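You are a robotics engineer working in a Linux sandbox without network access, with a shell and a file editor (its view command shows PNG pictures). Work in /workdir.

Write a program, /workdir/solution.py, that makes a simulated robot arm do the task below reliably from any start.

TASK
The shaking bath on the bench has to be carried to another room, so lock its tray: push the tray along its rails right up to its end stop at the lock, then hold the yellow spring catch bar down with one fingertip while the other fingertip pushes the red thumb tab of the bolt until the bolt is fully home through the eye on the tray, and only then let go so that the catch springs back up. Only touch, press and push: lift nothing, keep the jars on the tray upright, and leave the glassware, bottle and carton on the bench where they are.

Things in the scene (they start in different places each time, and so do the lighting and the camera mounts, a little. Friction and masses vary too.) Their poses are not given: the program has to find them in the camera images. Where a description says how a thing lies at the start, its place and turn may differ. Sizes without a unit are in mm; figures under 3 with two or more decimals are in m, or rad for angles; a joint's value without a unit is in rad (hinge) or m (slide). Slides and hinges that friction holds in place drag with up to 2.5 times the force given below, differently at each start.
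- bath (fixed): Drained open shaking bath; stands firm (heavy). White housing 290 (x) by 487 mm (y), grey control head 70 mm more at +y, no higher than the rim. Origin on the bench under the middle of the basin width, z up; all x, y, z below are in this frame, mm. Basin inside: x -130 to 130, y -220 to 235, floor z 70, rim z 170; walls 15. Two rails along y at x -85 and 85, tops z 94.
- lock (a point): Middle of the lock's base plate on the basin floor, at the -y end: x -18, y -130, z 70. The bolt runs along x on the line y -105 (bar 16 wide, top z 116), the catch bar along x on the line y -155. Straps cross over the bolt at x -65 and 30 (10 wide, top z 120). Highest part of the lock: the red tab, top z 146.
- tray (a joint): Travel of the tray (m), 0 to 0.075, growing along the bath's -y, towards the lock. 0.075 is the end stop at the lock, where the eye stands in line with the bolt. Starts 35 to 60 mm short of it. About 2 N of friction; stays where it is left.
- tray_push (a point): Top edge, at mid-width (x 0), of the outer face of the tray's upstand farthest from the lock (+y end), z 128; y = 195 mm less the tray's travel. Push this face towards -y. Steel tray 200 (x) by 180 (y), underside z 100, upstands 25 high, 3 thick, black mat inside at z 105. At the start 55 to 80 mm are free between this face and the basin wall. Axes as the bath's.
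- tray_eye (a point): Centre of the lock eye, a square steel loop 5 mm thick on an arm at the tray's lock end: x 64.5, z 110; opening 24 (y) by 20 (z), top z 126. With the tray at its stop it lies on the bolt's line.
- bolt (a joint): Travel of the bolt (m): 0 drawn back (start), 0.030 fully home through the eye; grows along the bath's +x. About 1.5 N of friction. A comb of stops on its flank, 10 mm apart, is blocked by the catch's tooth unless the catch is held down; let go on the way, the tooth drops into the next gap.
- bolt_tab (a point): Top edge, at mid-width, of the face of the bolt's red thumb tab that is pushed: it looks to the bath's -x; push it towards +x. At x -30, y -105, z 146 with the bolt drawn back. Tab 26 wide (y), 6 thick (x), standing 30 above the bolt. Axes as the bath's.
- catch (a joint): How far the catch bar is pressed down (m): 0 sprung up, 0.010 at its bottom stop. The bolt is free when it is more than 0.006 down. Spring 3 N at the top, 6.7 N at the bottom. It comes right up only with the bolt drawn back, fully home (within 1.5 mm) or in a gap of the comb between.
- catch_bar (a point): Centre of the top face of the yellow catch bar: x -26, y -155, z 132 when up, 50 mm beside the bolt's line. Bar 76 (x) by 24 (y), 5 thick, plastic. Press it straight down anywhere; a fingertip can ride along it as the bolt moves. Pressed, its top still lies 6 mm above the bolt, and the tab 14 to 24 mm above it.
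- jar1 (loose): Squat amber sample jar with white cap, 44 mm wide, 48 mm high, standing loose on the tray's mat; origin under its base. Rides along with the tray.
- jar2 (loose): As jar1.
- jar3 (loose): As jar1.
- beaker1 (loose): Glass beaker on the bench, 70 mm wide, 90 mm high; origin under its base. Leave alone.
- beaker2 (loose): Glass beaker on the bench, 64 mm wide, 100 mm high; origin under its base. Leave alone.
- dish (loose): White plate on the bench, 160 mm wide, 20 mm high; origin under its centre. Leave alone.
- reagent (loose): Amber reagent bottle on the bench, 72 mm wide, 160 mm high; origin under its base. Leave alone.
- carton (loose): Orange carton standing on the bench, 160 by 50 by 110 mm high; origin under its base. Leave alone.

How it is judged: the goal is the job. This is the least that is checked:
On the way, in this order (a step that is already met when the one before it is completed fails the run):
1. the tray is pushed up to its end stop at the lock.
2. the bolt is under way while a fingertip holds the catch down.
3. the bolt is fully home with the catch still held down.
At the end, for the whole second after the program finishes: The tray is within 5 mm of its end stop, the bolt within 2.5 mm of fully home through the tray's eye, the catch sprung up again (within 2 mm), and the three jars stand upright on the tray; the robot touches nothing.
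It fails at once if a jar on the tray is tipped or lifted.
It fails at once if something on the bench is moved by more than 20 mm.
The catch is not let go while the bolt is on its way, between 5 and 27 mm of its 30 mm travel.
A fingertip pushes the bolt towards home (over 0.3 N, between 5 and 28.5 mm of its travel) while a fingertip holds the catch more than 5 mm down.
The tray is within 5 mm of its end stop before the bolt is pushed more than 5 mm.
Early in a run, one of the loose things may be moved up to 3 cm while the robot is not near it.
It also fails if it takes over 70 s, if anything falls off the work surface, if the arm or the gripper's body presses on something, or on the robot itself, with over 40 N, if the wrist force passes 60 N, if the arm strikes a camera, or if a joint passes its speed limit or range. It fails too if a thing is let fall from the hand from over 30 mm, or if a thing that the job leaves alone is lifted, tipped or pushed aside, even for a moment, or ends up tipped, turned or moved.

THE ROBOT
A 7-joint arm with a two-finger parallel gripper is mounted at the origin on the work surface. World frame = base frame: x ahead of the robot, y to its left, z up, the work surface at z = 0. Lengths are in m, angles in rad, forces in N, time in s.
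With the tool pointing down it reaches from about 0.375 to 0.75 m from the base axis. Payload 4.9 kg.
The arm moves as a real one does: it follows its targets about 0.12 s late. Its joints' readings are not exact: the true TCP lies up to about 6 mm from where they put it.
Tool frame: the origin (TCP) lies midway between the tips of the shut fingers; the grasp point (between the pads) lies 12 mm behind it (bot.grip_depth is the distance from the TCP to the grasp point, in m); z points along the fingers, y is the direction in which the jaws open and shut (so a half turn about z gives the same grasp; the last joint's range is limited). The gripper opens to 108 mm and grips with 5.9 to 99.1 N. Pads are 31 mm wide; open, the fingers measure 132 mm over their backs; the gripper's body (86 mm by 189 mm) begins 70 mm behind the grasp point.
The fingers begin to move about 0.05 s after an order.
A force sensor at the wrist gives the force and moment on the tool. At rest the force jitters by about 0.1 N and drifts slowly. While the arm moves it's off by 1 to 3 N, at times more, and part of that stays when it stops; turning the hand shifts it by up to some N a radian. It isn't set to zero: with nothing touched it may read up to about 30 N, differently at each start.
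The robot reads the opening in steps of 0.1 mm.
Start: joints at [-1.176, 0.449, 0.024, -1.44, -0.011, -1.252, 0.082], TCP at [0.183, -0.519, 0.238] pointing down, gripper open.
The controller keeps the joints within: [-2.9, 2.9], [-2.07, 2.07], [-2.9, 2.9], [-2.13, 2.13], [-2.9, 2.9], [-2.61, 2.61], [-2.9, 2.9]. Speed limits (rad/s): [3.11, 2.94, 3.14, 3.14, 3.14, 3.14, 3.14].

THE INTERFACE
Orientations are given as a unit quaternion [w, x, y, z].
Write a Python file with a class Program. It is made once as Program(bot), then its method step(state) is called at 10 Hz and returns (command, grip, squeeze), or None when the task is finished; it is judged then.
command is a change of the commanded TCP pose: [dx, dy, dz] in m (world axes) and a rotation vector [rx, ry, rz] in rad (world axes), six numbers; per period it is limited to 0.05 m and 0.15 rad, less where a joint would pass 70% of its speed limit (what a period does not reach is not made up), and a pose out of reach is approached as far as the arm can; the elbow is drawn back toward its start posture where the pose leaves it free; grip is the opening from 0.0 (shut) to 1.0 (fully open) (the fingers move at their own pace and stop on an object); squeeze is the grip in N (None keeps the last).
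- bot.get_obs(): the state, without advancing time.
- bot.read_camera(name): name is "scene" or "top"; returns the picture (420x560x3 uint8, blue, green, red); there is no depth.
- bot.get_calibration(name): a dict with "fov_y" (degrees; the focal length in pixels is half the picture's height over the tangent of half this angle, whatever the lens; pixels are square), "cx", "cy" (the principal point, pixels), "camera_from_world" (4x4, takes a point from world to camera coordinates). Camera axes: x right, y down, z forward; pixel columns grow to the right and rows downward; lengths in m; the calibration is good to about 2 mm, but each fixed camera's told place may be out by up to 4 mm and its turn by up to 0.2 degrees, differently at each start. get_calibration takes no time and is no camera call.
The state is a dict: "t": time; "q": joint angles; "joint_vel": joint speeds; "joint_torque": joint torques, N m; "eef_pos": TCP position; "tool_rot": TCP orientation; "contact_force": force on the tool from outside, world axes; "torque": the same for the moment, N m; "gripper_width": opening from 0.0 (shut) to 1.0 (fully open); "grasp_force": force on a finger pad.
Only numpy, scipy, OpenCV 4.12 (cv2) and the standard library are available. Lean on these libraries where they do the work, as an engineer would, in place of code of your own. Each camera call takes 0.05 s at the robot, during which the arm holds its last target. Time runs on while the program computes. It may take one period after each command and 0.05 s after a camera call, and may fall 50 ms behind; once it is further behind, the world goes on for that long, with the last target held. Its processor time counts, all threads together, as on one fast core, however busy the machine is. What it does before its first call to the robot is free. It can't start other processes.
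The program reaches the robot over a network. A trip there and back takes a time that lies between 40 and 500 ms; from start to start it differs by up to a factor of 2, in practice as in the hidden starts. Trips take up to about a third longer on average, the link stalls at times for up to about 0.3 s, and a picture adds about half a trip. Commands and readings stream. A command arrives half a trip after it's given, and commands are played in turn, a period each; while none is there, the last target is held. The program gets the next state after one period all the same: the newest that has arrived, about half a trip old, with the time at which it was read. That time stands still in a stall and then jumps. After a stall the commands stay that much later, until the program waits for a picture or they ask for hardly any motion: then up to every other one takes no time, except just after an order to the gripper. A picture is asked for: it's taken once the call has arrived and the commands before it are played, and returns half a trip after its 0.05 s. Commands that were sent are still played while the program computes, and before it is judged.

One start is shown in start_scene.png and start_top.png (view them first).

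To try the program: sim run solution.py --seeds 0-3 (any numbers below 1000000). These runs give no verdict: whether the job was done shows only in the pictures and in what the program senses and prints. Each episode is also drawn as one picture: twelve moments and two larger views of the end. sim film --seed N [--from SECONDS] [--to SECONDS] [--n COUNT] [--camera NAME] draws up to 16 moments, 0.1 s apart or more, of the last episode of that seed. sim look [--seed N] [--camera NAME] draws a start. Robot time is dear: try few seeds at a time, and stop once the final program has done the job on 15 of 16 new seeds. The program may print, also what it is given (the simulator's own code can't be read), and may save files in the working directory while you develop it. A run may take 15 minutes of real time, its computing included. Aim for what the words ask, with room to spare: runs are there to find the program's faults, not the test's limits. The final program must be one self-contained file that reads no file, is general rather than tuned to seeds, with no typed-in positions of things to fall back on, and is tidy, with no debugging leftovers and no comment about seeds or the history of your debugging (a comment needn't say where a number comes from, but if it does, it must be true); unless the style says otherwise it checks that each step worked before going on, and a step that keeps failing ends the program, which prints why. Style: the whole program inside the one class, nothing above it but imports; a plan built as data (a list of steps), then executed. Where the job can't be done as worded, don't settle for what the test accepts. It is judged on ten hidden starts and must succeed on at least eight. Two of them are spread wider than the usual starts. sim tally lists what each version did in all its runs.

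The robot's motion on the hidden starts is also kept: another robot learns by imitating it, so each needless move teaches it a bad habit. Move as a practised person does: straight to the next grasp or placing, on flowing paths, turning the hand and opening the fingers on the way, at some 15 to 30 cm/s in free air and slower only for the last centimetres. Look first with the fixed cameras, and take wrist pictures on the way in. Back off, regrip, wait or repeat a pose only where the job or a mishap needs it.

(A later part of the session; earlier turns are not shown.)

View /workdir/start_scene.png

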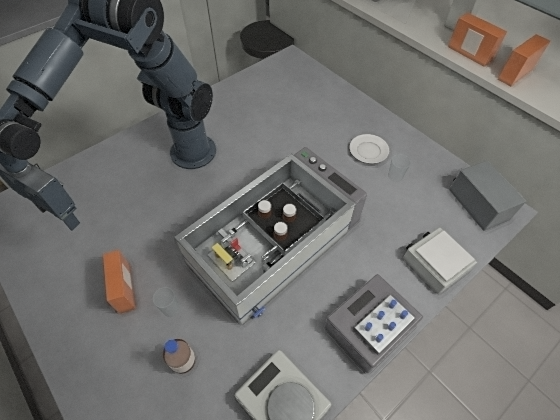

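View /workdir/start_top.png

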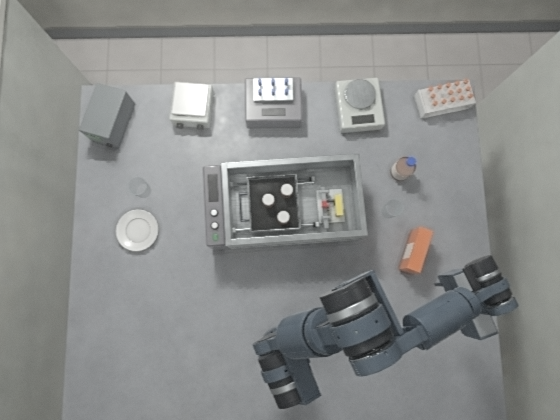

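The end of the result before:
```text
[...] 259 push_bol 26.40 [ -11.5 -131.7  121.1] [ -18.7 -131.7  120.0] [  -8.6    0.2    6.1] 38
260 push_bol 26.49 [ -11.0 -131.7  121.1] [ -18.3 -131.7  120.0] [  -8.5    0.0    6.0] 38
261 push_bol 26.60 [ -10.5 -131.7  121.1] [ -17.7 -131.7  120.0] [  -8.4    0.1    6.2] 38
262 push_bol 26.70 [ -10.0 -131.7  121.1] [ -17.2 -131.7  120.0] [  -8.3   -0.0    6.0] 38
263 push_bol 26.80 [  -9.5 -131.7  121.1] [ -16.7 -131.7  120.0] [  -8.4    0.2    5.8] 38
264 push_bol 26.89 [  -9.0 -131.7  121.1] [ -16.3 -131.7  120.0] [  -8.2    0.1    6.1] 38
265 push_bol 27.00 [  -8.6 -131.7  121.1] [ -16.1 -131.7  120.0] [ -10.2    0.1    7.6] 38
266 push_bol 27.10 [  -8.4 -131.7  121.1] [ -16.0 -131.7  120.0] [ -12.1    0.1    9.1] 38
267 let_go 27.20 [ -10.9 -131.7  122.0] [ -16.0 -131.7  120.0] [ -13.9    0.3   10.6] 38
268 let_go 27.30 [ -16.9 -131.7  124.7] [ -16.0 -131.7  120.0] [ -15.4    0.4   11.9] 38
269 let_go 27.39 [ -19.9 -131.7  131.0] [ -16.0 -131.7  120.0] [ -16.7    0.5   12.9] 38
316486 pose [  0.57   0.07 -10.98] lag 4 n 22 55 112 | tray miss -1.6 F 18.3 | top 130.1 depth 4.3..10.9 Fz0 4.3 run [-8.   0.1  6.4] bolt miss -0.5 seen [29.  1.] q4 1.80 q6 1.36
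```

```bash
cd /workdir; python3 - <<'E'
s=open('solution.py').read()
a='''mm down")
'''
assert s.count(a)==1
s=s.replace(a,a+'''        print(f"The tab has moved {travel * 1000:.1f} mm; the catch is {rise * 1000:+.1f} mm from its first height.")
''')
open('solution.py','w').write(s)
E
cat > stress.py <<'E'
import pickle,numpy as np
from solution import Program
rng=np.random.default_rng(0)
class B:
    def __init__(s,d,g):s.d,s.g=d,g
    def read_camera(s,n):return np.clip(s.d[n]*s.g+rng.normal(0,2*(s.g[0]!=1),s.d[n].shape),0,255).astype(np.uint8)
    def get_calibration(s,n):return s.d[n+'_cal']
for i in range(12):
    d=pickle.load(open('d/s%d.pkl'%i,'rb'));R=[]
    for k in range(16):
        g=np.ones(3) if k==0 else rng.uniform(.6,1.3)*rng.uniform(.93,1.07,3)
        p=Program(B(d,g))
        try:
            p.locate_bath();R.append(np.r_[p.to_world(p.pose,p.BAR)[:2]*1e3,np.degrees(p.pose[2]),p.face_y*1e3])
            if np.abs(R[-1]-R[0]).max()>4: print('  off',g.round(2),(R[-1]-R[0]).round(1))
        except Program.Failed as e: print('  ',g.round(2),e)
    print(i,np.abs(np.array(R)-R[0]).max(0).round(1))
E
python3 stress.py; cat solution.py
```

```text
   [1.23 1.22 1.27] the two cameras disagree on its pose
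   [1.27 1.26 1.29] the two cameras disagree on its pose
0 [1.5 0.5 0.2 0.5]
1 [2.2 1.3 0.6 1.5]
  off [1.11 0.99 1.  ] [-4.1  1.8 -0.8  0. ]
2 [4.1 1.8 0.8 1.5]
3 [2.3 0.4 0.4 0.5]
   [0.64 0.63 0.59] the yellow catch bar is not seen by both cameras
   [0.58 0.58 0.58] the yellow catch bar is not seen by both cameras
4 [3.2 1.4 0.5 0.5]
5 [1.  0.4 0.3 0.5]
   [1.07 1.16 1.07] the two cameras disagree on its pose
6 [1.6 0.5 0.4 0.5]
7 [1.6 0.4 0.4 0.5]
8 [2.7 1.3 0.6 1.5]
9 [0.7 0.4 0.2 0.5]
   [1.29 1.33 1.29] the two cameras disagree on its pose
10 [1.6 0.6 0.3 0.5]
   [0.68 0.69 0.65] the two cameras disagree on its pose
11 [3.2 2.5 1.  1. ]
import cv2
import numpy as np
from scipy import ndimage, optimize
from scipy.spatial.transform import Rotation, Slerp


class Program:
    """Locks the shaking bath: tray to its stop, catch down, bolt home, let go.

    The fixed cameras give the bath's pose; touch gives the last millimetres. Readings come late,
    so near a contact the commanded position may lead the measured one by a set distance only,
    which bounds the force whatever the delay. Lengths in m, forces in N, points in the bath's frame.
    """

    # The bath.
    RIM_Z = 0.170
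    BASIN = (-0.130, 0.130, -0.220, 0.235)
    HOUSING = (-0.145, 0.145, -0.235, 0.250)
    TRAY_TOP_Z = 0.128
    TRAY_STOP_Y = 0.120
    BAR = np.array([-0.026, -0.155, 0.132])
    TAB = np.array([-0.030, -0.105, 0.146])
    BOLT_TRAVEL = 0.030
    CATCH_TRAVEL = 0.010
    CATCH_SPRING = ([0, 0.0004, 0.010, 0.012], [0, 3.0, 6.7, 60.0])  # depths, forces; ends in the stop

    # The hand.
    FINGER_WIDTH = 0.031
    FINGER_THICKNESS = 0.012
    FULL_OPENING = 0.108
    SQUEEZE = 20.0

    # The motion.
    PERIOD = 0.1
    FREE_SPEED = 0.28
    ACCELERATION = 0.55
    PROBE_SPEED = 0.013
    TRANSIT_Z = 0.240     # clears the rim and the glassware, bottle and carton
    HOP_Z = 0.195         # clears the jars and the lock
    CATCH_DEPTH = 0.0082  # between freeing the bolt and the bottom stop, where the fingertip would bind
    DOUBT = 0.013         # how far a contact may lie from where the cameras put it
    ATTEMPTS = 3

    class Failed(Exception):
        """A step did not work; the message says why."""

    def __init__(self, bot):
        self.bot = bot
        self.runner = self.run()

    def step(self, state):
        self.state = state
        return next(self.runner, None)

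    # ---------------------------------------------------------------- the plan

    def make_plan(self):
        """The steps. A step that fails runs its 'recover', then the plan resumes at its 'resume'."""
        gap_y = (self.face_y + self.BASIN[3]) / 2
        push_z = self.TRAY_TOP_Z - 0.015
        tray_end_y = self.TRAY_STOP_Y + self.FINGER_THICKNESS
        lock_y = (self.BAR[1] + self.TAB[1]) / 2
        behind_tab_x = self.TAB[0] - self.FINGER_WIDTH / 2 - 0.015
        bolt_end_x = self.TAB[0] - self.FINGER_WIDTH / 2 + self.BOLT_TRAVEL
        straddle = (self.TAB[1] - self.BAR[1] - self.FINGER_THICKNESS) / self.FULL_OPENING
        return [
            {"name": "reach behind the tray", "do": self.reach_tray,
             "with": {"gap_y": gap_y, "z": push_z, "end_speed": 0.05}},
            {"name": "push the tray to its stop", "do": self.push_tray,
             "with": {"end_y": tray_end_y, "speed": 0.06, "lead": 0.008, "force": 9.5},
             "recover": self.withdraw, "resume": "reach behind the tray"},
            {"name": "reach over the lock", "do": self.reach_lock,
             "with": {"x": behind_tab_x, "y": lock_y, "grip": straddle}},
            {"name": "press the catch down", "do": self.press_catch,
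             "recover": self.withdraw, "resume": "reach over the lock"},
            {"name": "push the bolt home", "do": self.push_bolt,
             "with": {"end_x": bolt_end_x, "speed": 0.025, "lead": 0.008, "far_lead": 0.011, "force": 13.5},
             "recover": self.reseat_on_catch, "resume": "push the bolt home"},
            {"name": "let go", "do": self.let_go,
             "with": {"park": (bolt_end_x - 0.05, lock_y + 0.03, self.TRANSIT_Z)}},
            {"name": "see that it is locked", "do": self.inspect_lock,
             "recover": self.withdraw, "resume": "reach over the lock"},
        ]

    def run(self):
        self.target = np.array(self.state["eef_pos"])
        self.rotation = Rotation.from_quat(self.state["tool_rot"], scalar_first=True)
        self.grip = self.state["gripper_width"]
        self.zero_force = self.state["contact_force"]
        for _ in range(self.ATTEMPTS):
            try:
                self.locate_bath()
                break
            except self.Failed as why:
                print(f"Could not find the bath: {why}")
        else:
            return
        yield from self.execute(self.make_plan())

    def execute(self, plan):
        names = [step["name"] for step in plan]
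        failures = dict.fromkeys(names, 0)
        index = 0
        while index < len(plan):
            step = plan[index]
            try:
                yield from step["do"](**step.get("with", {})) or ()
                index += 1
            except self.Failed as why:
                print(f"Could not {step['name']}: {why}")
                failures[step["name"]] += 1
                if failures[step["name"]] == self.ATTEMPTS or "resume" not in step:
                    print("Giving up: the tray is not known to be locked.")
                    yield from self.withdraw()
                    return
                if "recover" in step:
                    yield from step["recover"]()
                index = names.index(step["resume"])
        print("The tray is locked.")

    # ---------------------------------------------------------------- the steps

    def reach_tray(self, gap_y, z, end_speed):
        """Shuts the fingers on the way and lowers them between the tray and the basin wall."""
        self.grip = 0.0
        above = np.array([0, gap_y, self.TRANSIT_Z])
        route = [(above, 0.08), ((0, gap_y, z), 0.012), ((0, gap_y - 0.012, z), 0)]
        middle = self.to_world(self.pose, (self.commanded() + above) / 2)
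        radius = np.hypot(*middle[:2])
        if radius < 0.48 and np.linalg.norm(above - self.commanded()) > 0.3:  # keep off the arm's base
            route.insert(0, (self.to_bath(middle * [0.48 / radius, 0.48 / radius, 1]), 0.3))
        rotation = Rotation.from_euler("xz", [np.pi, self.pose[2]])
        yield from self.glide(route, end_speed, rotation, watch=True)

    def push_tray(self, end_y, **limits):
        """Pushes until the stop is felt, and corrects the bath's y by where it was met."""
        self.zero_force = self.state["contact_force"]
        miss = yield from self.push(np.array([0, -1.0, 0]), -end_y, **limits)
        if miss < -self.DOUBT:
            raise self.Failed(f"it jams {-miss * 1000:.0f} mm short of the stop")
        self.pose[:2] = self.to_world(self.pose, (0, -miss, 0))[:2]

    def reach_lock(self, x, y, grip):
        """Hops over the jars to stand one finger above the catch and the other behind the tab."""
        route = [*self.way_up(), ((x, y, self.HOP_Z), 0.04), ((x, y, self.BAR[2] + 0.009), 0)]
        yield from self.glide(route, self.PROBE_SPEED, grip=grip, watch=True)

    def press_catch(self):
        """Comes down until the catch is CATCH_DEPTH below the height at which it was first felt."""
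        heights, forces, top = [], [], self.BAR[2]
        for _ in range(60):
            height = self.measured()[2]
            if height < self.BAR[2] + 0.025:
                heights.append(height)
                forces.append(self.state["contact_force"])
                top, self.zero_force = self.fit_catch(np.array(heights), np.array(forces))
            pressed = top - height > self.CATCH_DEPTH - 0.0015 and self.force()[2] > 2.5
            if top < self.BAR[2] - self.DOUBT:
                raise self.Failed("no spring was felt")
            if pressed and top > self.BAR[2] + self.DOUBT:
                raise self.Failed("a finger landed on something higher than the catch")
            x, y, z = self.commanded()
            floor = min(top, self.BAR[2] + self.DOUBT) - self.CATCH_DEPTH
            yield self.move((x, y, max(z - self.PROBE_SPEED * self.PERIOD, floor)))
            if pressed:
                self.target[:2] = self.state["eef_pos"][:2]  # count the next push from where the hand is
                return
        raise self.Failed("the spring does not push back as it should")

    def fit_catch(self, heights, forces):
        """Matches the spring's curve to the readings: the height of the bar's top, the sensor's zero.

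        While nothing has been touched, the top comes out as the lowest height reached.
        """
        tops = np.arange(heights.min() - 0.0002, heights.max() + 0.0001, 0.0002)
        rest = forces[:, 2] - np.interp(tops[:, None] - heights, *self.CATCH_SPRING)
        misfit = rest.var(axis=1) * len(heights)
        weights = np.exp((misfit.min() - misfit) / 2)
        top = np.average(tops, weights=weights)
        return top, forces[heights >= min(top, heights.max())].mean(axis=0)

    def push_bolt(self, end_x, **limits):
        """Slides along the pressed catch, driving the tab, until the bolt's stop is felt."""
        miss = yield from self.push(np.array([1.0, 0, 0]), end_x, **limits)
        if miss < -self.DOUBT:
            raise self.Failed(f"it jams {-miss * 1000:.0f} mm short of home")

    def reseat_on_catch(self):
        """Still holding the catch, backs off the tab and takes the depth anew from the bottom stop."""
        _, y, z = self.commanded()
        x = self.measured()[0] - 0.004
        yield from self.glide([((x, y, z), 0)])
        yield from self.wait_until(lambda: self.force()[0] > 0)
        for _ in range(40):
            if self.force()[2] > 10.0:
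                z = self.measured()[2] + self.CATCH_TRAVEL - self.CATCH_DEPTH
                break
            z -= 0.0002
            yield self.move((x, y, z))
        yield self.move((x, y, z))
        yield from self.wait_until(lambda: self.force()[2] < 8.0)

    def let_go(self, park):
        """Rises off the catch and draws back, out of the scene camera's view of the lock."""
        yield from self.glide([*self.way_up(), (park, 0)])

    def withdraw(self):
        """Rises clear after a mishap."""
        yield from self.glide(self.way_up())
        yield from self.wait_until(lambda: np.linalg.norm(self.measured() - self.commanded()) < 0.005)

    def inspect_lock(self):
        """Compares a new picture with the first: the tab has moved home and the catch is back up."""
        travel, rise = self.read_lock(self.look("scene")) - self.first_lock
        if travel < self.BOLT_TRAVEL - 0.004:
            raise self.Failed(f"the tab has moved only {travel * 1000:.0f} mm")
        if rise < -0.004:
            raise self.Failed(f"the catch is still {-rise * 1000:.0f} mm down")
        print(f"The tab has moved {travel * 1000:.1f} mm; the catch is {rise * 1000:+.1f} mm from its first height.")

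    # ---------------------------------------------------------------- moving

    @staticmethod
    def to_world(pose, points):
        c, s = np.cos(pose[2]), np.sin(pose[2])
        return np.asarray(points, float) @ np.array([[c, s, 0], [-s, c, 0], [0, 0, 1]]) + [*pose[:2], 0]

    def to_bath(self, point):
        return self.to_world((0, 0, -self.pose[2]), point - np.r_[self.pose[:2], 0])

    def commanded(self):
        return self.to_bath(self.target)

    def measured(self):
        return self.to_bath(self.state["eef_pos"])

    def force(self):
        return self.to_world((0, 0, -self.pose[2]), self.state["contact_force"] - self.zero_force)

    def move(self, point, rotation=None):
        """The command that takes the target to a point, and the hand to a rotation."""
        target = self.to_world(self.pose, point)
        rotation = self.rotation if rotation is None else rotation
        change = np.r_[target - self.target, (rotation * self.rotation.inv()).as_rotvec()]
        self.target, self.rotation = target, rotation
        return change, self.grip, self.SQUEEZE

    def wait_until(self, condition):
        """Holds the target until the late readings meet a condition, for 1.5 s at most."""
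        for _ in range(15):
            if condition():
                return
            yield self.move(self.commanded())

    def way_up(self):
        """Route corners that take the load off whatever the fingers lean on, then rise clear."""
        here, lean = self.commanded(), (self.commanded() - self.measured()) * [1, 1, 0]
        size = np.linalg.norm(lean)
        if here[2] > self.RIM_Z or size < 0.003:
            return [((*here[:2], max(self.HOP_Z, here[2])), 0.04)]
        clear = here - lean * (1 + 0.004 / size)
        return [(clear + [0, 0, 0.004], 0.008), ((*clear[:2], self.HOP_Z), 0.04)]

    def glide(self, route, end_speed=0.0, rotation=None, grip=None, watch=False):
        """Follows a route of (point, corner radius) in one flowing move.

        The hand turns over the first two thirds of it; the fingers take up 'grip' above the rim.
        With 'watch', it fails if the hand strays from the route.
        """
        path = self.round_corners(self.commanded(), route)
        times = self.time_path(path, end_speed)
        periods = max(1, int(np.ceil(times[-1] / self.PERIOD)))
        turn = Slerp([0, 1], Rotation.concatenate([self.rotation, self.rotation if rotation is None else rotation]))
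        for share in np.linspace(0, 1, periods + 1)[1:]:
            if watch and np.linalg.norm(path - self.measured(), axis=1).min() > 0.02:
                raise self.Failed("the hand does not follow its route")
            point = np.array([np.interp(share * times[-1], times, axis) for axis in path.T])
            if grip is not None and point[2] > self.RIM_Z:
                self.grip = grip
            yield self.move(point, turn((1 - np.cos(np.pi * min(1.0, 1.5 * share))) / 2))

    @staticmethod
    def round_corners(start, route):
        """The route as points about 1 mm apart, with each corner replaced by a parabola."""
        corners = np.array([start, *(point for point, _ in route)])
        u = np.linspace(0, 1, 200)[:, None]
        pieces = [corners[:1]]
        for before, corner, after, (_, radius) in zip(corners, corners[1:], corners[2:], route):
            legs = np.array([before, after]) - corner
            a, b = legs * np.minimum(0.5, radius / (np.linalg.norm(legs, axis=1) + 1e-9))[:, None]
            pieces.append(corner + (1 - u) ** 2 * a + u ** 2 * b)
        points = np.concatenate([*pieces, corners[-1:]])
        length = np.r_[0, np.cumsum(np.linalg.norm(np.diff(points, axis=0), axis=1))]
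        even = np.linspace(0, length[-1], int(length[-1] / 0.001) + 3)
        return np.transpose([np.interp(even, length, axis) for axis in points.T])

    def time_path(self, path, end_speed):
        """When each point is passed, within the limits on speed and acceleration."""
        spacing = max(np.linalg.norm(np.diff(path, axis=0), axis=1).mean(), 1e-6)
        bend = np.linalg.norm(np.diff(path, 2, axis=0), axis=1) / spacing ** 2
        squared = np.r_[0, np.minimum(self.FREE_SPEED ** 2, self.ACCELERATION / (bend + 1e-9)), end_speed ** 2]
        ramp = 2 * self.ACCELERATION * spacing * np.arange(len(path))
        squared = np.minimum.accumulate(squared - ramp) + ramp
        squared = np.minimum.accumulate((squared + ramp)[::-1])[::-1] - ramp
        speeds = np.sqrt(np.maximum(squared, 0))
        return np.r_[0, np.cumsum(2 * spacing / (speeds[:-1] + speeds[1:]))]

    def push(self, direction, end, speed, lead, force, far_lead=np.inf):
        """Pushes along a direction until stopped with 'force'; returns how far past 'end' that was.

        The target leads the hand by 'lead' where the stop may be, and by up to 'far_lead' before that.
        """
        last_time, last_reached = self.state["t"], -np.inf
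        for _ in range(150):
            reached, elapsed = self.measured() @ direction, self.state["t"] - last_time
            resistance = -self.force() @ direction
            if elapsed > 0.05:
                if resistance > force and (reached - last_reached) / elapsed < 0.003:
                    return reached - end
                last_time, last_reached = self.state["t"], reached
            if reached > end + self.DOUBT:
                raise self.Failed("no stop was felt")
            ahead = self.commanded() @ direction
            room = np.clip(end - self.DOUBT + lead / 2, reached + lead, reached + far_lead) - ahead
            advance = np.clip(0.4 * room, 0.0002, speed * self.PERIOD) if resistance < force else 0.0
            yield self.move(self.commanded() + advance * direction)
        raise self.Failed("it takes too long")

    # ---------------------------------------------------------------- seeing

    def locate_bath(self):
        """Finds the bath's pose and the tray's place on its rails, from both cameras."""
        views = [self.look("top"), self.look("scene")]
        pairs = [(a, b) for a in self.yellow_patches(views[0]) for b in self.yellow_patches(views[1])
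                 if np.linalg.norm(a - b) < 0.04]
        if not pairs:
            raise self.Failed("the yellow catch bar is not seen by both cameras")
        bars = min(pairs, key=lambda pair: np.linalg.norm(pair[0] - pair[1]))
        mat = [(x, y, 0.105) for x in np.linspace(-0.09, 0.09, 10) for y in np.linspace(0.01, 0.145, 8)]
        yaw = min(np.radians(np.arange(-180, 180, 3)),
                  key=lambda a: self.sample(views[0], "grey", self.pose_from_bar(*bars[0], a), mat).mean())
        poses = [self.fit_bath(view, bar, yaw) for view, bar in zip(views, bars)]
        if np.linalg.norm(poses[0][:2] - poses[1][:2]) > 0.02 or abs(poses[0][2] - poses[1][2]) > 0.05:
            raise self.Failed("the two cameras disagree on its pose")
        self.pose = np.mean(poses, axis=0)
        self.face_y = np.mean([self.tray_face(view, pose) for view, pose in zip(views, poses)])
        self.scene_pose = poses[1]
        self.first_lock = self.read_lock(views[1])

    def read_lock(self, view):
        """The x of the tab's top edge and the height of the catch bar, as the scene camera sees them."""
        xs = self.TAB[0] + np.arange(-0.015, 0.046, 0.0005)
        edges = [[(x, self.TAB[1] + dy, self.TAB[2]) for dy in np.linspace(-0.008, 0.008, 9)] for x in xs]
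        redness = self.sample(view, "red", self.scene_pose, edges).mean(axis=1)
        tab_x = xs[np.argmax(redness > redness.max() / 2)]
        bar_z = max(self.BAR[2] + np.arange(-0.015, 0.010, 0.0005),
                    key=lambda z: self.contrast(view, "yellow", self.scene_pose, self.bar_outline(z)).mean())
        return np.array([tab_x, bar_z])

    def bar_outline(self, z):
        x, y, _ = self.BAR
        return self.outline(x - 0.038, x + 0.038, y - 0.012, y + 0.012, z)

    def look(self, name):
        """Takes a picture; returns its projection matrix and the channels that are searched."""
        image = self.bot.read_camera(name)
        cal = self.bot.get_calibration(name)
        focal = image.shape[0] / 2 / np.tan(np.radians(cal["fov_y"]) / 2)
        intrinsics = np.array([[focal, 0, cal["cx"]], [0, focal, cal["cy"]], [0, 0, 1]])
        blue, green, red = cv2.split(image.astype(np.float32))
        grey = np.log(cv2.cvtColor(image, cv2.COLOR_BGR2GRAY).astype(np.float32) + 20)
        return {
            "projection": intrinsics @ np.asarray(cal["camera_from_world"])[:3],
            "hsv": cv2.cvtColor(image, cv2.COLOR_BGR2HSV),
            "grey": cv2.GaussianBlur(grey, (0, 0), 0.6),
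            "yellow": np.clip(np.minimum(red, green) - blue, 0, None) / 60,
            "red": np.clip(red - np.maximum(green, blue), 0, None) / 60,
        }

    def sample(self, view, channel, pose, points):
        """Reads a channel at points of the bath's frame."""
        h = self.to_world(pose, points) @ view["projection"][:, :3].T + view["projection"][:, 3]
        pixels = [h[..., 1] / h[..., 2], h[..., 0] / h[..., 2]]
        return ndimage.map_coordinates(view[channel], pixels, order=1, mode="nearest")

    @staticmethod
    def outline(x0, x1, y0, y1, z, pieces=1):
        """Points just inside and just outside a level rectangle: [side, piece, point, xyz]."""
        corners = np.array([[x0, y0, z], [x1, y0, z], [x1, y1, z], [x0, y1, z]])
        along = np.roll(corners, -1, axis=0) - corners
        points = corners[:, None] + np.linspace(0.08, 0.92, 12 * pieces)[:, None] * along[:, None]
        out = np.cross(along, [0, 0, 1])
        out = 0.0025 * out[:, None] / np.linalg.norm(out, axis=1)[:, None, None]
        return np.array([points - out, points + out]).reshape(2, 4 * pieces, 12, 3)

    def contrast(self, view, channel, pose, outline):
        """Inside less outside, for each piece of an outline."""
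        inside, outside = self.sample(view, channel, pose, outline)
        return (inside - outside).mean(axis=-1)

    def yellow_patches(self, view):
        """Where the bar-sized yellow patches lie (world x, y), if at the catch bar's height."""
        mask = cv2.inRange(view["hsv"], (17, 55, 90), (38, 255, 255))
        _, _, stats, centres = cv2.connectedComponentsWithStats(mask)
        p = view["projection"]
        plane = np.linalg.inv(np.c_[p[:, :2], p[:, 2] * self.BAR[2] + p[:, 3]])
        found = [plane @ [*c, 1] for c, area in zip(centres, stats[:, cv2.CC_STAT_AREA]) if 40 < area < 600]
        return [h[:2] / h[2] for h in found]

    def pose_from_bar(self, x, y, yaw):
        """The bath's pose (x, y, yaw) that puts the catch bar's centre at x, y."""
        return np.r_[[x, y] - self.to_world((0, 0, yaw), self.BAR)[:2], yaw]

    def fit_bath(self, view, bar, yaw):
        """Refines a rough pose until the outlines of the catch bar and the rim match the picture."""
        bar_outline = self.bar_outline(self.BAR[2])
        rim = np.concatenate([self.outline(*r, self.RIM_Z, 4) for r in (self.BASIN, self.HOUSING)], axis=1)

        def bar_match(guess):
            return self.contrast(view, "yellow", self.pose_from_bar(*guess), bar_outline).mean()

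        def mismatch(guess):
            edges = np.abs(self.contrast(view, "grey", self.pose_from_bar(*guess), rim))
            return -np.sqrt(edges + 0.01).mean() - 0.6 * bar_match(guess)

        shifts = np.linspace(-0.012, 0.012, 13)
        x, y, _ = max(((bar[0] + dx, bar[1] + dy, yaw) for dx in shifts for dy in shifts), key=bar_match)
        guess = np.array(min(((x, y, yaw + turn) for turn in np.radians(np.arange(-8, 8, 0.5))), key=mismatch))
        simplex = guess + np.r_[np.zeros((1, 3)), np.diag([0.002, 0.002, 0.01])]
        fit = optimize.minimize(mismatch, guess, method="Nelder-Mead",
                                options={"initial_simplex": simplex, "xatol": 2e-4, "fatol": 1e-3})
        return self.pose_from_bar(*fit.x)

    def tray_face(self, view, pose):
        """The y of the tray's pushed face, from the outline of its dark inside."""
        inside = self.outline(-0.097, 0.097, -0.177, -0.003, self.TRAY_TOP_Z)
        return min(np.arange(0.110, 0.196, 0.001),
                   key=lambda y: self.contrast(view, "grey", pose, inside + [0, y, 0]).mean())
```

```bash
cd /workdir; cat > st2.py <<'E'
import solution,numpy as np
P=solution.Program;f=P.fit_bath;log=[]
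def g(s,v,bar,yaw):
    r=f(s,v,bar,yaw);log.append((np.round(bar*1e3),round(np.degrees(yaw),1),np.round(s.to_world(r,s.BAR)[:2]*1e3),round(np.degrees(r[2]),1)));return r
P.fit_bath=g
exec(open('stress.py').read().replace("print('  ',g.round(2),e)","print('  ',g.round(2),e,log[-2:],R[0].round(1))"))
E
python3 st2.py | grep cameras
```

```text
   [1.23 1.22 1.27] the two cameras disagree on its pose [(array([ 621., -155.]), np.float64(15.0), array([ 624., -156.]), np.float64(13.6)), (array([ 641., -169.]), np.float64(15.0), array([ 637., -166.]), np.float64(17.8))] [ 634.7 -162.1   17.7  170.5]
   [1.27 1.26 1.29] the two cameras disagree on its pose [(array([ 622., -154.]), np.float64(21.0), array([ 624., -155.]), np.float64(13.6)), (array([ 642., -170.]), np.float64(21.0), array([ 637., -166.]), np.float64(17.7))] [ 634.7 -162.1   17.7  170.5]
   [0.64 0.63 0.59] the yellow catch bar is not seen by both cameras [(array([518., -62.]), np.float64(-18.0), array([518., -61.]), np.float64(-17.6)), (array([522., -62.]), np.float64(-18.0), array([521., -61.]), np.float64(-16.7))] [521.6 -61.7 -16.9 164. ]
   [0.58 0.58 0.58] the yellow catch bar is not seen by both cameras [(array([518., -62.]), np.float64(-18.0), array([518., -61.]), np.float64(-17.6)), (array([522., -62.]), np.float64(-18.0), array([521., -61.]), np.float64(-16.7))] [521.6 -61.7 -16.9 164. ]
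   [1.07 1.16 1.07] the two cameras disagree on its pose [(array([ 381., -429.]), np.float64(63.0), array([ 388., -418.]), np.float64(60.7)), (array([ 377., -441.]), np.float64(63.0), array([ 380., -427.]), np.float64(64.0))] [ 581.3 -192.3   -5.1  154. ]
   [1.29 1.33 1.29] the two cameras disagree on its pose [(array([ 465., -101.]), np.float64(-15.0), array([ 470., -104.]), np.float64(-14.5)), (array([ 474., -105.]), np.float64(-15.0), array([ 465., -102.]), np.float64(-19.1))] [ 470.6 -101.5  -14.2  166.5]
   [0.68 0.69 0.65] the two cameras disagree on its pose [(array([ 481., -243.]), np.float64(-21.0), array([ 485., -244.]), np.float64(-23.1)), (array([ 490., -248.]), np.float64(-21.0), array([ 488., -247.]), np.float64(-19.0))] [ 488.6 -246.1  -18.8  174. ]
```

```bash
cd /workdir; python3 - <<'E'
s=open('solution.py').read()
def rep(a,b):
    global s
    assert s.count(a)==1,a
    s=s.replace(a,b)
def between(a,b,new):
    global s
    i=s.index(a);j=s.index(b,i);s=s[:i]+new+s[j:]
between("        bars = min(pairs,","        self.pose = np.mean",'''        pairs.sort(key=lambda pair: np.linalg.norm(pair[0] - pair[1]))
        match, poses = max((self.fit_bath(views, bars) for bars in pairs[:4]), key=lambda fit: fit[0])
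        if match < 0.35 or np.linalg.norm(poses[0] - poses[1]) > 0.025:
            raise self.Failed("its outline does not match the pictures")
''')
rep("(17, 55, 90), (38, 255, 255)","(16, 50, 60), (40, 255, 255)")
between("    def fit_bath(","    def tray_face",'''    def fit_bath(self, views, bars):
        """Fits the catch bar, the rim and the tray's sides; returns the match and a pose for each view.

        The views share the yaw, but each has its own position, as their calibrations differ a little.
        """
        bar_outline = self.bar_outline(self.BAR[2])
        rim = np.concatenate([self.outline(*r, self.RIM_Z, 4) for r in (self.BASIN, self.HOUSING)], axis=1)
        tray_sides = self.outline(-0.097, 0.097, 0.0, 0.150, self.TRAY_TOP_Z)[:, 1::2]
        mat = [(x, y, 0.105) for x in np.linspace(-0.09, 0.09, 10) for y in np.linspace(0.01, 0.145, 8)]

        def poses(guess):
            return [self.pose_from_bar(*bar, guess[4]) for bar in (guess[:2], guess[2:4])]

        def bar_match(view, pose):
            return self.contrast(view, "yellow", pose, bar_outline).mean()

        def mismatch(guess):
            return -np.mean([np.sqrt(np.abs(self.contrast(view, "grey", pose, rim)) + 0.01).mean()
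                             + 0.6 * bar_match(view, pose)
                             - 0.15 * self.contrast(view, "grey", pose, tray_sides).mean()
                             for view, pose in zip(views, poses(guess))])

        yaw = min(np.radians(np.arange(-180, 180, 3)),  # the dark mat shows which way the bath lies
                  key=lambda a: self.sample(views[0], "grey", self.pose_from_bar(*bars[0], a), mat).mean())
        shifts = np.mgrid[-7:8, -7:8].reshape(2, -1).T * 0.002
        bars = [max(bar + shifts, key=lambda xy: bar_match(view, self.pose_from_bar(*xy, yaw)))
                for view, bar in zip(views, bars)]
        guess = min((np.r_[bars[0], bars[1], yaw + turn] for turn in np.radians(np.arange(-8, 8, 0.5))), key=mismatch)
        simplex = guess + np.r_[np.zeros((1, 5)), np.diag([0.002] * 4 + [0.01])]
        fit = optimize.minimize(mismatch, guess, method="Nelder-Mead",
                                options={"initial_simplex": simplex, "xatol": 2e-4, "fatol": 1e-3})
        return -fit.fun, poses(fit.x)

''')
open('solution.py','w').write(s)
E
cat > st2.py <<'E'
import solution,numpy as np,time
P=solution.Program;f=P.fit_bath;log=[]
def g(s,v,b):
    t=time.process_time();r=f(s,v,b);log.append((r[0],np.linalg.norm(r[1][0]-r[1][1]),time.process_time()-t));return r
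P.fit_bath=g
exec(open('stress.py').read().replace("print(i,","print(i,R[0].round(1),").replace('range(16)','range(24)'))
L=np.array(log);print(len(L),np.sort(L[:,0])[:20].round(2),np.median(L,0),L.max(0))
E
python3 st2.py
```

```text
   [1.37 1.35 1.37] the yellow catch bar is not seen by both cameras
0 [ 634.5 -162.4   18.   170.5] [2.1 0.6 2.  0.5]
1 [ 419.1 -141.5  -19.6  159.5] [2.6 1.8 0.6 1.5]
2 [455.7 -75.7 -16.4 164. ] [3.7 2.4 1.  1.5]
3 [ 494.9 -283.9    3.3  175.5] [1.5 0.3 0.3 0.5]
4 [520.5 -61.3 -16.9 164. ] [1.4 0.7 0.3 0.5]
5 [501.1   5.1  -8.6 176.5] [2.5 0.8 0.6 0.5]
6 [ 581.1 -192.4   -4.8  154. ] [1.1 0.4 0.2 0.5]
7 [512.8 -80.8 -11.3 173. ] [1.7 0.7 0.4 0.5]
8 [ 533.3 -133.5   11.5  154.5] [2.8 1.5 0.6 2. ]
   [0.84 0.76 0.85] the yellow catch bar is not seen by both cameras
9 [ 608.3 -243.8   11.   161. ] [1.2 0.5 0.3 1. ]
10 [ 470.3 -101.4  -14.2  167. ] [0.8 0.5 0.2 0.5]
11 [ 488.2 -246.   -18.7  175. ] [1.8 2.1 0.6 1.5]
307 [0.17 0.17 0.17 0.18 0.18 0.18 0.18 0.19 0.19 0.19 0.19 0.19 0.2  0.2
 0.2  0.2  0.21 0.21 0.21 0.22] [0.58045399 0.00498721 0.12045371] [0.71596885 0.05874225 0.20100007]
```

```bash
cd /workdir; sim run solution.py --seeds 100-107 | tee r1.txt
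```

```text
seed 100: ran (17.6 s, 0.07 s of it while the program computed)
  peaks (forces smoothed over 0.04 s; joint_speed as a share of its limit): {'wrist_N': 28.87, 'joint_speed': 0.17}
  printed:
    The tab has moved 31.0 mm; the catch is -0.5 mm from its first height.
    The tray is locked.
seed 101: ran (17.66 s, 0.07 s of it while the program computed)
  peaks (forces smoothed over 0.04 s; joint_speed as a share of its limit): {'wrist_N': 24.55, 'joint_speed': 0.16}
  printed:
    The tab has moved 29.0 mm; the catch is +0.0 mm from its first height.
    The tray is locked.
seed 102: ran (18.77 s, 0.07 s of it while the program computed)
  peaks (forces smoothed over 0.04 s; joint_speed as a share of its limit): {'wrist_N': 28.57, 'joint_speed': 0.19}
  printed:
    The tab has moved 29.5 mm; the catch is -0.5 mm from its first height.
    The tray is locked.
seed 103: ran (18.21 s, 0.1 s of it while the program computed)
  peaks (forces smoothed over 0.04 s; joint_speed as a share of its limit): {'wrist_N': 25.52, 'joint_speed': 0.18}
  printed:
    The tab has moved 30.0 mm; the catch is +0.0 mm from its first height.
    The tray is locked.
seed 104: ran (17.27 s, 0.07 s of it while the program computed)
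  peaks (forces smoothed over 0.04 s; joint_speed as a share of its limit): {'wrist_N': 25.64, 'joint_speed': 0.17}
  printed:
    The tab has moved 29.0 mm; the catch is +0.5 mm from its first height.
    The tray is locked.
seed 105: ran (19.88 s, 0.07 s of it while the program computed)
  peaks (forces smoothed over 0.04 s; joint_speed as a share of its limit): {'wrist_N': 27.33, 'joint_speed': 0.2}
  printed:
    The tab has moved 29.5 mm; the catch is +1.5 mm from its first height.
    The tray is locked.
seed 106: ran (18.57 s, 0.09 s of it while the program computed)
  peaks (forces smoothed over 0.04 s; joint_speed as a share of its limit): {'wrist_N': 28.36, 'joint_speed': 0.2}
  printed:
    The tab has moved 30.5 mm; the catch is +0.0 mm from its first height.
    The tray is locked.
seed 107: ran (17.45 s, 0.08 s of it while the program computed)
  peaks (forces smoothed over 0.04 s; joint_speed as a share of its limit): {'wrist_N': 25.99, 'joint_speed': 0.2}
  printed:
    The tab has moved 29.0 mm; the catch is -0.5 mm from its first height.
    The tray is locked.
seed 100 drawn, picture: /workdir/pics/film_30_100.png
seed 101 drawn, picture: /workdir/pics/film_30_101.png
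seed 102 drawn, picture: /workdir/pics/film_30_102.png
seed 103 drawn, picture: /workdir/pics/film_30_103.png
seed 104 drawn, picture: /workdir/pics/film_30_104.png
seed 105 drawn, picture: /workdir/pics/film_30_105.png
seed 106 drawn, picture: /workdir/pics/film_30_106.png
seed 107 drawn, picture: /workdir/pics/film_30_107.png
8 run
```

```bash
cd /workdir; sim run solution.py --seeds 108-115 | grep -v drawn; sim tally; python3 -c "
import cv2,glob,numpy as np
T=[cv2.imread(glob.glob('pics/film_*_%d.png'%s)[0])[675+120:675+380,600+150:600+470] for s in range(100,116)]
cv2.imwrite('a.png',cv2.resize(np.vstack([np.hstack(T[k:k+4]) for k in range(0,16,4)]),None,fx=1.5,fy=1.5,interpolation=cv2.INTER_CUBIC))"; sim film --seed 105 --from 4 --to 19 --n 16
```

View /workdir/a.png

View /workdir/pics/film_30_105.png

```text
seed 108: ran (18.15 s, 0.1 s of it while the program computed)
  peaks (forces smoothed over 0.04 s; joint_speed as a share of its limit): {'wrist_N': 28.76, 'joint_speed': 0.2}
  printed:
    The tab has moved 30.5 mm; the catch is -1.0 mm from its first height.
    The tray is locked.
seed 109: ran (18.38 s, 0.08 s of it while the program computed)
  peaks (forces smoothed over 0.04 s; joint_speed as a share of its limit): {'wrist_N': 27.06, 'joint_speed': 0.26}
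  printed:
    The tab has moved 30.5 mm; the catch is +0.0 mm from its first height.
    The tray is locked.
seed 110: ran (2.53 s)
  peaks (forces smoothed over 0.04 s; joint_speed as a share of its limit): {'wrist_N': 0.02, 'joint_speed': 0.0}
  printed:
    Could not find the bath: the yellow catch bar is not seen by both cameras
    Could not find the bath: the yellow catch bar is not seen by both cameras
    Could not find the bath: the yellow catch bar is not seen by both cameras
seed 111: ran (17.17 s, 0.08 s of it while the program computed)
  peaks (forces smoothed over 0.04 s; joint_speed as a share of its limit): {'wrist_N': 21.77, 'joint_speed': 0.16}
  printed:
    The tab has moved 29.0 mm; the catch is +0.5 mm from its first height.
    The tray is locked.
seed 112: ran (17.13 s, 0.08 s of it while the program computed)
  peaks (forces smoothed over 0.04 s; joint_speed as a share of its limit): {'wrist_N': 26.3, 'joint_speed': 0.17}
  printed:
    The tab has moved 29.5 mm; the catch is -0.5 mm from its first height.
    The tray is locked.
seed 113: ran (16.3 s, 0.09 s of it while the program computed)
  peaks (forces smoothed over 0.04 s; joint_speed as a share of its limit): {'wrist_N': 22.27, 'joint_speed': 0.17}
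  printed:
    The tab has moved 28.5 mm; the catch is +1.0 mm from its first height.
    The tray is locked.
seed 114: ran (17.75 s, 0.07 s of it while the program computed)
  peaks (forces smoothed over 0.04 s; joint_speed as a share of its limit): {'wrist_N': 23.9, 'joint_speed': 0.17}
  printed:
    The tab has moved 30.0 mm; the catch is +0.0 mm from its first height.
    The tray is locked.
seed 115: ran (17.5 s, 0.07 s of it while the program computed)
  peaks (forces smoothed over 0.04 s; joint_speed as a share of its limit): {'wrist_N': 25.09, 'joint_speed': 0.16}
  printed:
    The tab has moved 30.0 mm; the catch is +0.0 mm from its first height.
    The tray is locked.
8 run
version 1, grab.py: 2 runs, on seeds 0-1; peak wrist force 0 N, highest fall 0 mm, largest shift of a thing to be left alone 0 mm
version 2, grab.py: 10 runs, on seeds 2-11; peak wrist force 0 N, highest fall 0 mm, largest shift of a thing to be left alone 0 mm
version 3, dev.py: 1 runs, on seeds 0; peak wrist force 36 N, highest fall 0 mm, largest shift of a thing to be left alone 0 mm
version 4, dev.py: 1 runs, on seeds 0; peak wrist force 38 N, highest fall 0 mm, largest shift of a thing to be left alone 0 mm
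version 5, dev.py: 5 runs, on seeds 1-5; peak wrist force 30 N, highest fall 0 mm, largest shift of a thing to be left alone 0 mm
version 6, fault1.py: 1 runs, on seeds 6; peak wrist force 46 N, highest fall 0 mm, largest shift of a thing to be left alone 0 mm
version 7, fault2.py: 1 runs, on seeds 7; peak wrist force 20 N, highest fall 0 mm, largest shift of a thing to be left alone 0 mm
version 8, fault2.py: 1 runs, on seeds 7; peak wrist force 44 N, highest fall 0 mm, largest shift of a thing to be left alone 0 mm
version 9, solution.py as it stands: 16 runs, on seeds 100-115; peak wrist force 29 N, highest fall 0 mm, largest shift of a thing to be left alone 0 mm
picture: /workdir/pics/part_0_105.png
Traceback (most recent call last):
  File "<string>", line 3, in <module>
    T=[cv2.imread(glob.glob('pics/film_*_%d.png'%s)[0])[675+120:675+380,600+150:600+470] for s in range(100,116)]
                  ~~~~~~~~~~~~~~~~~~~~~~~~~~~~~~~~~^^^
IndexError: list index out of range
```

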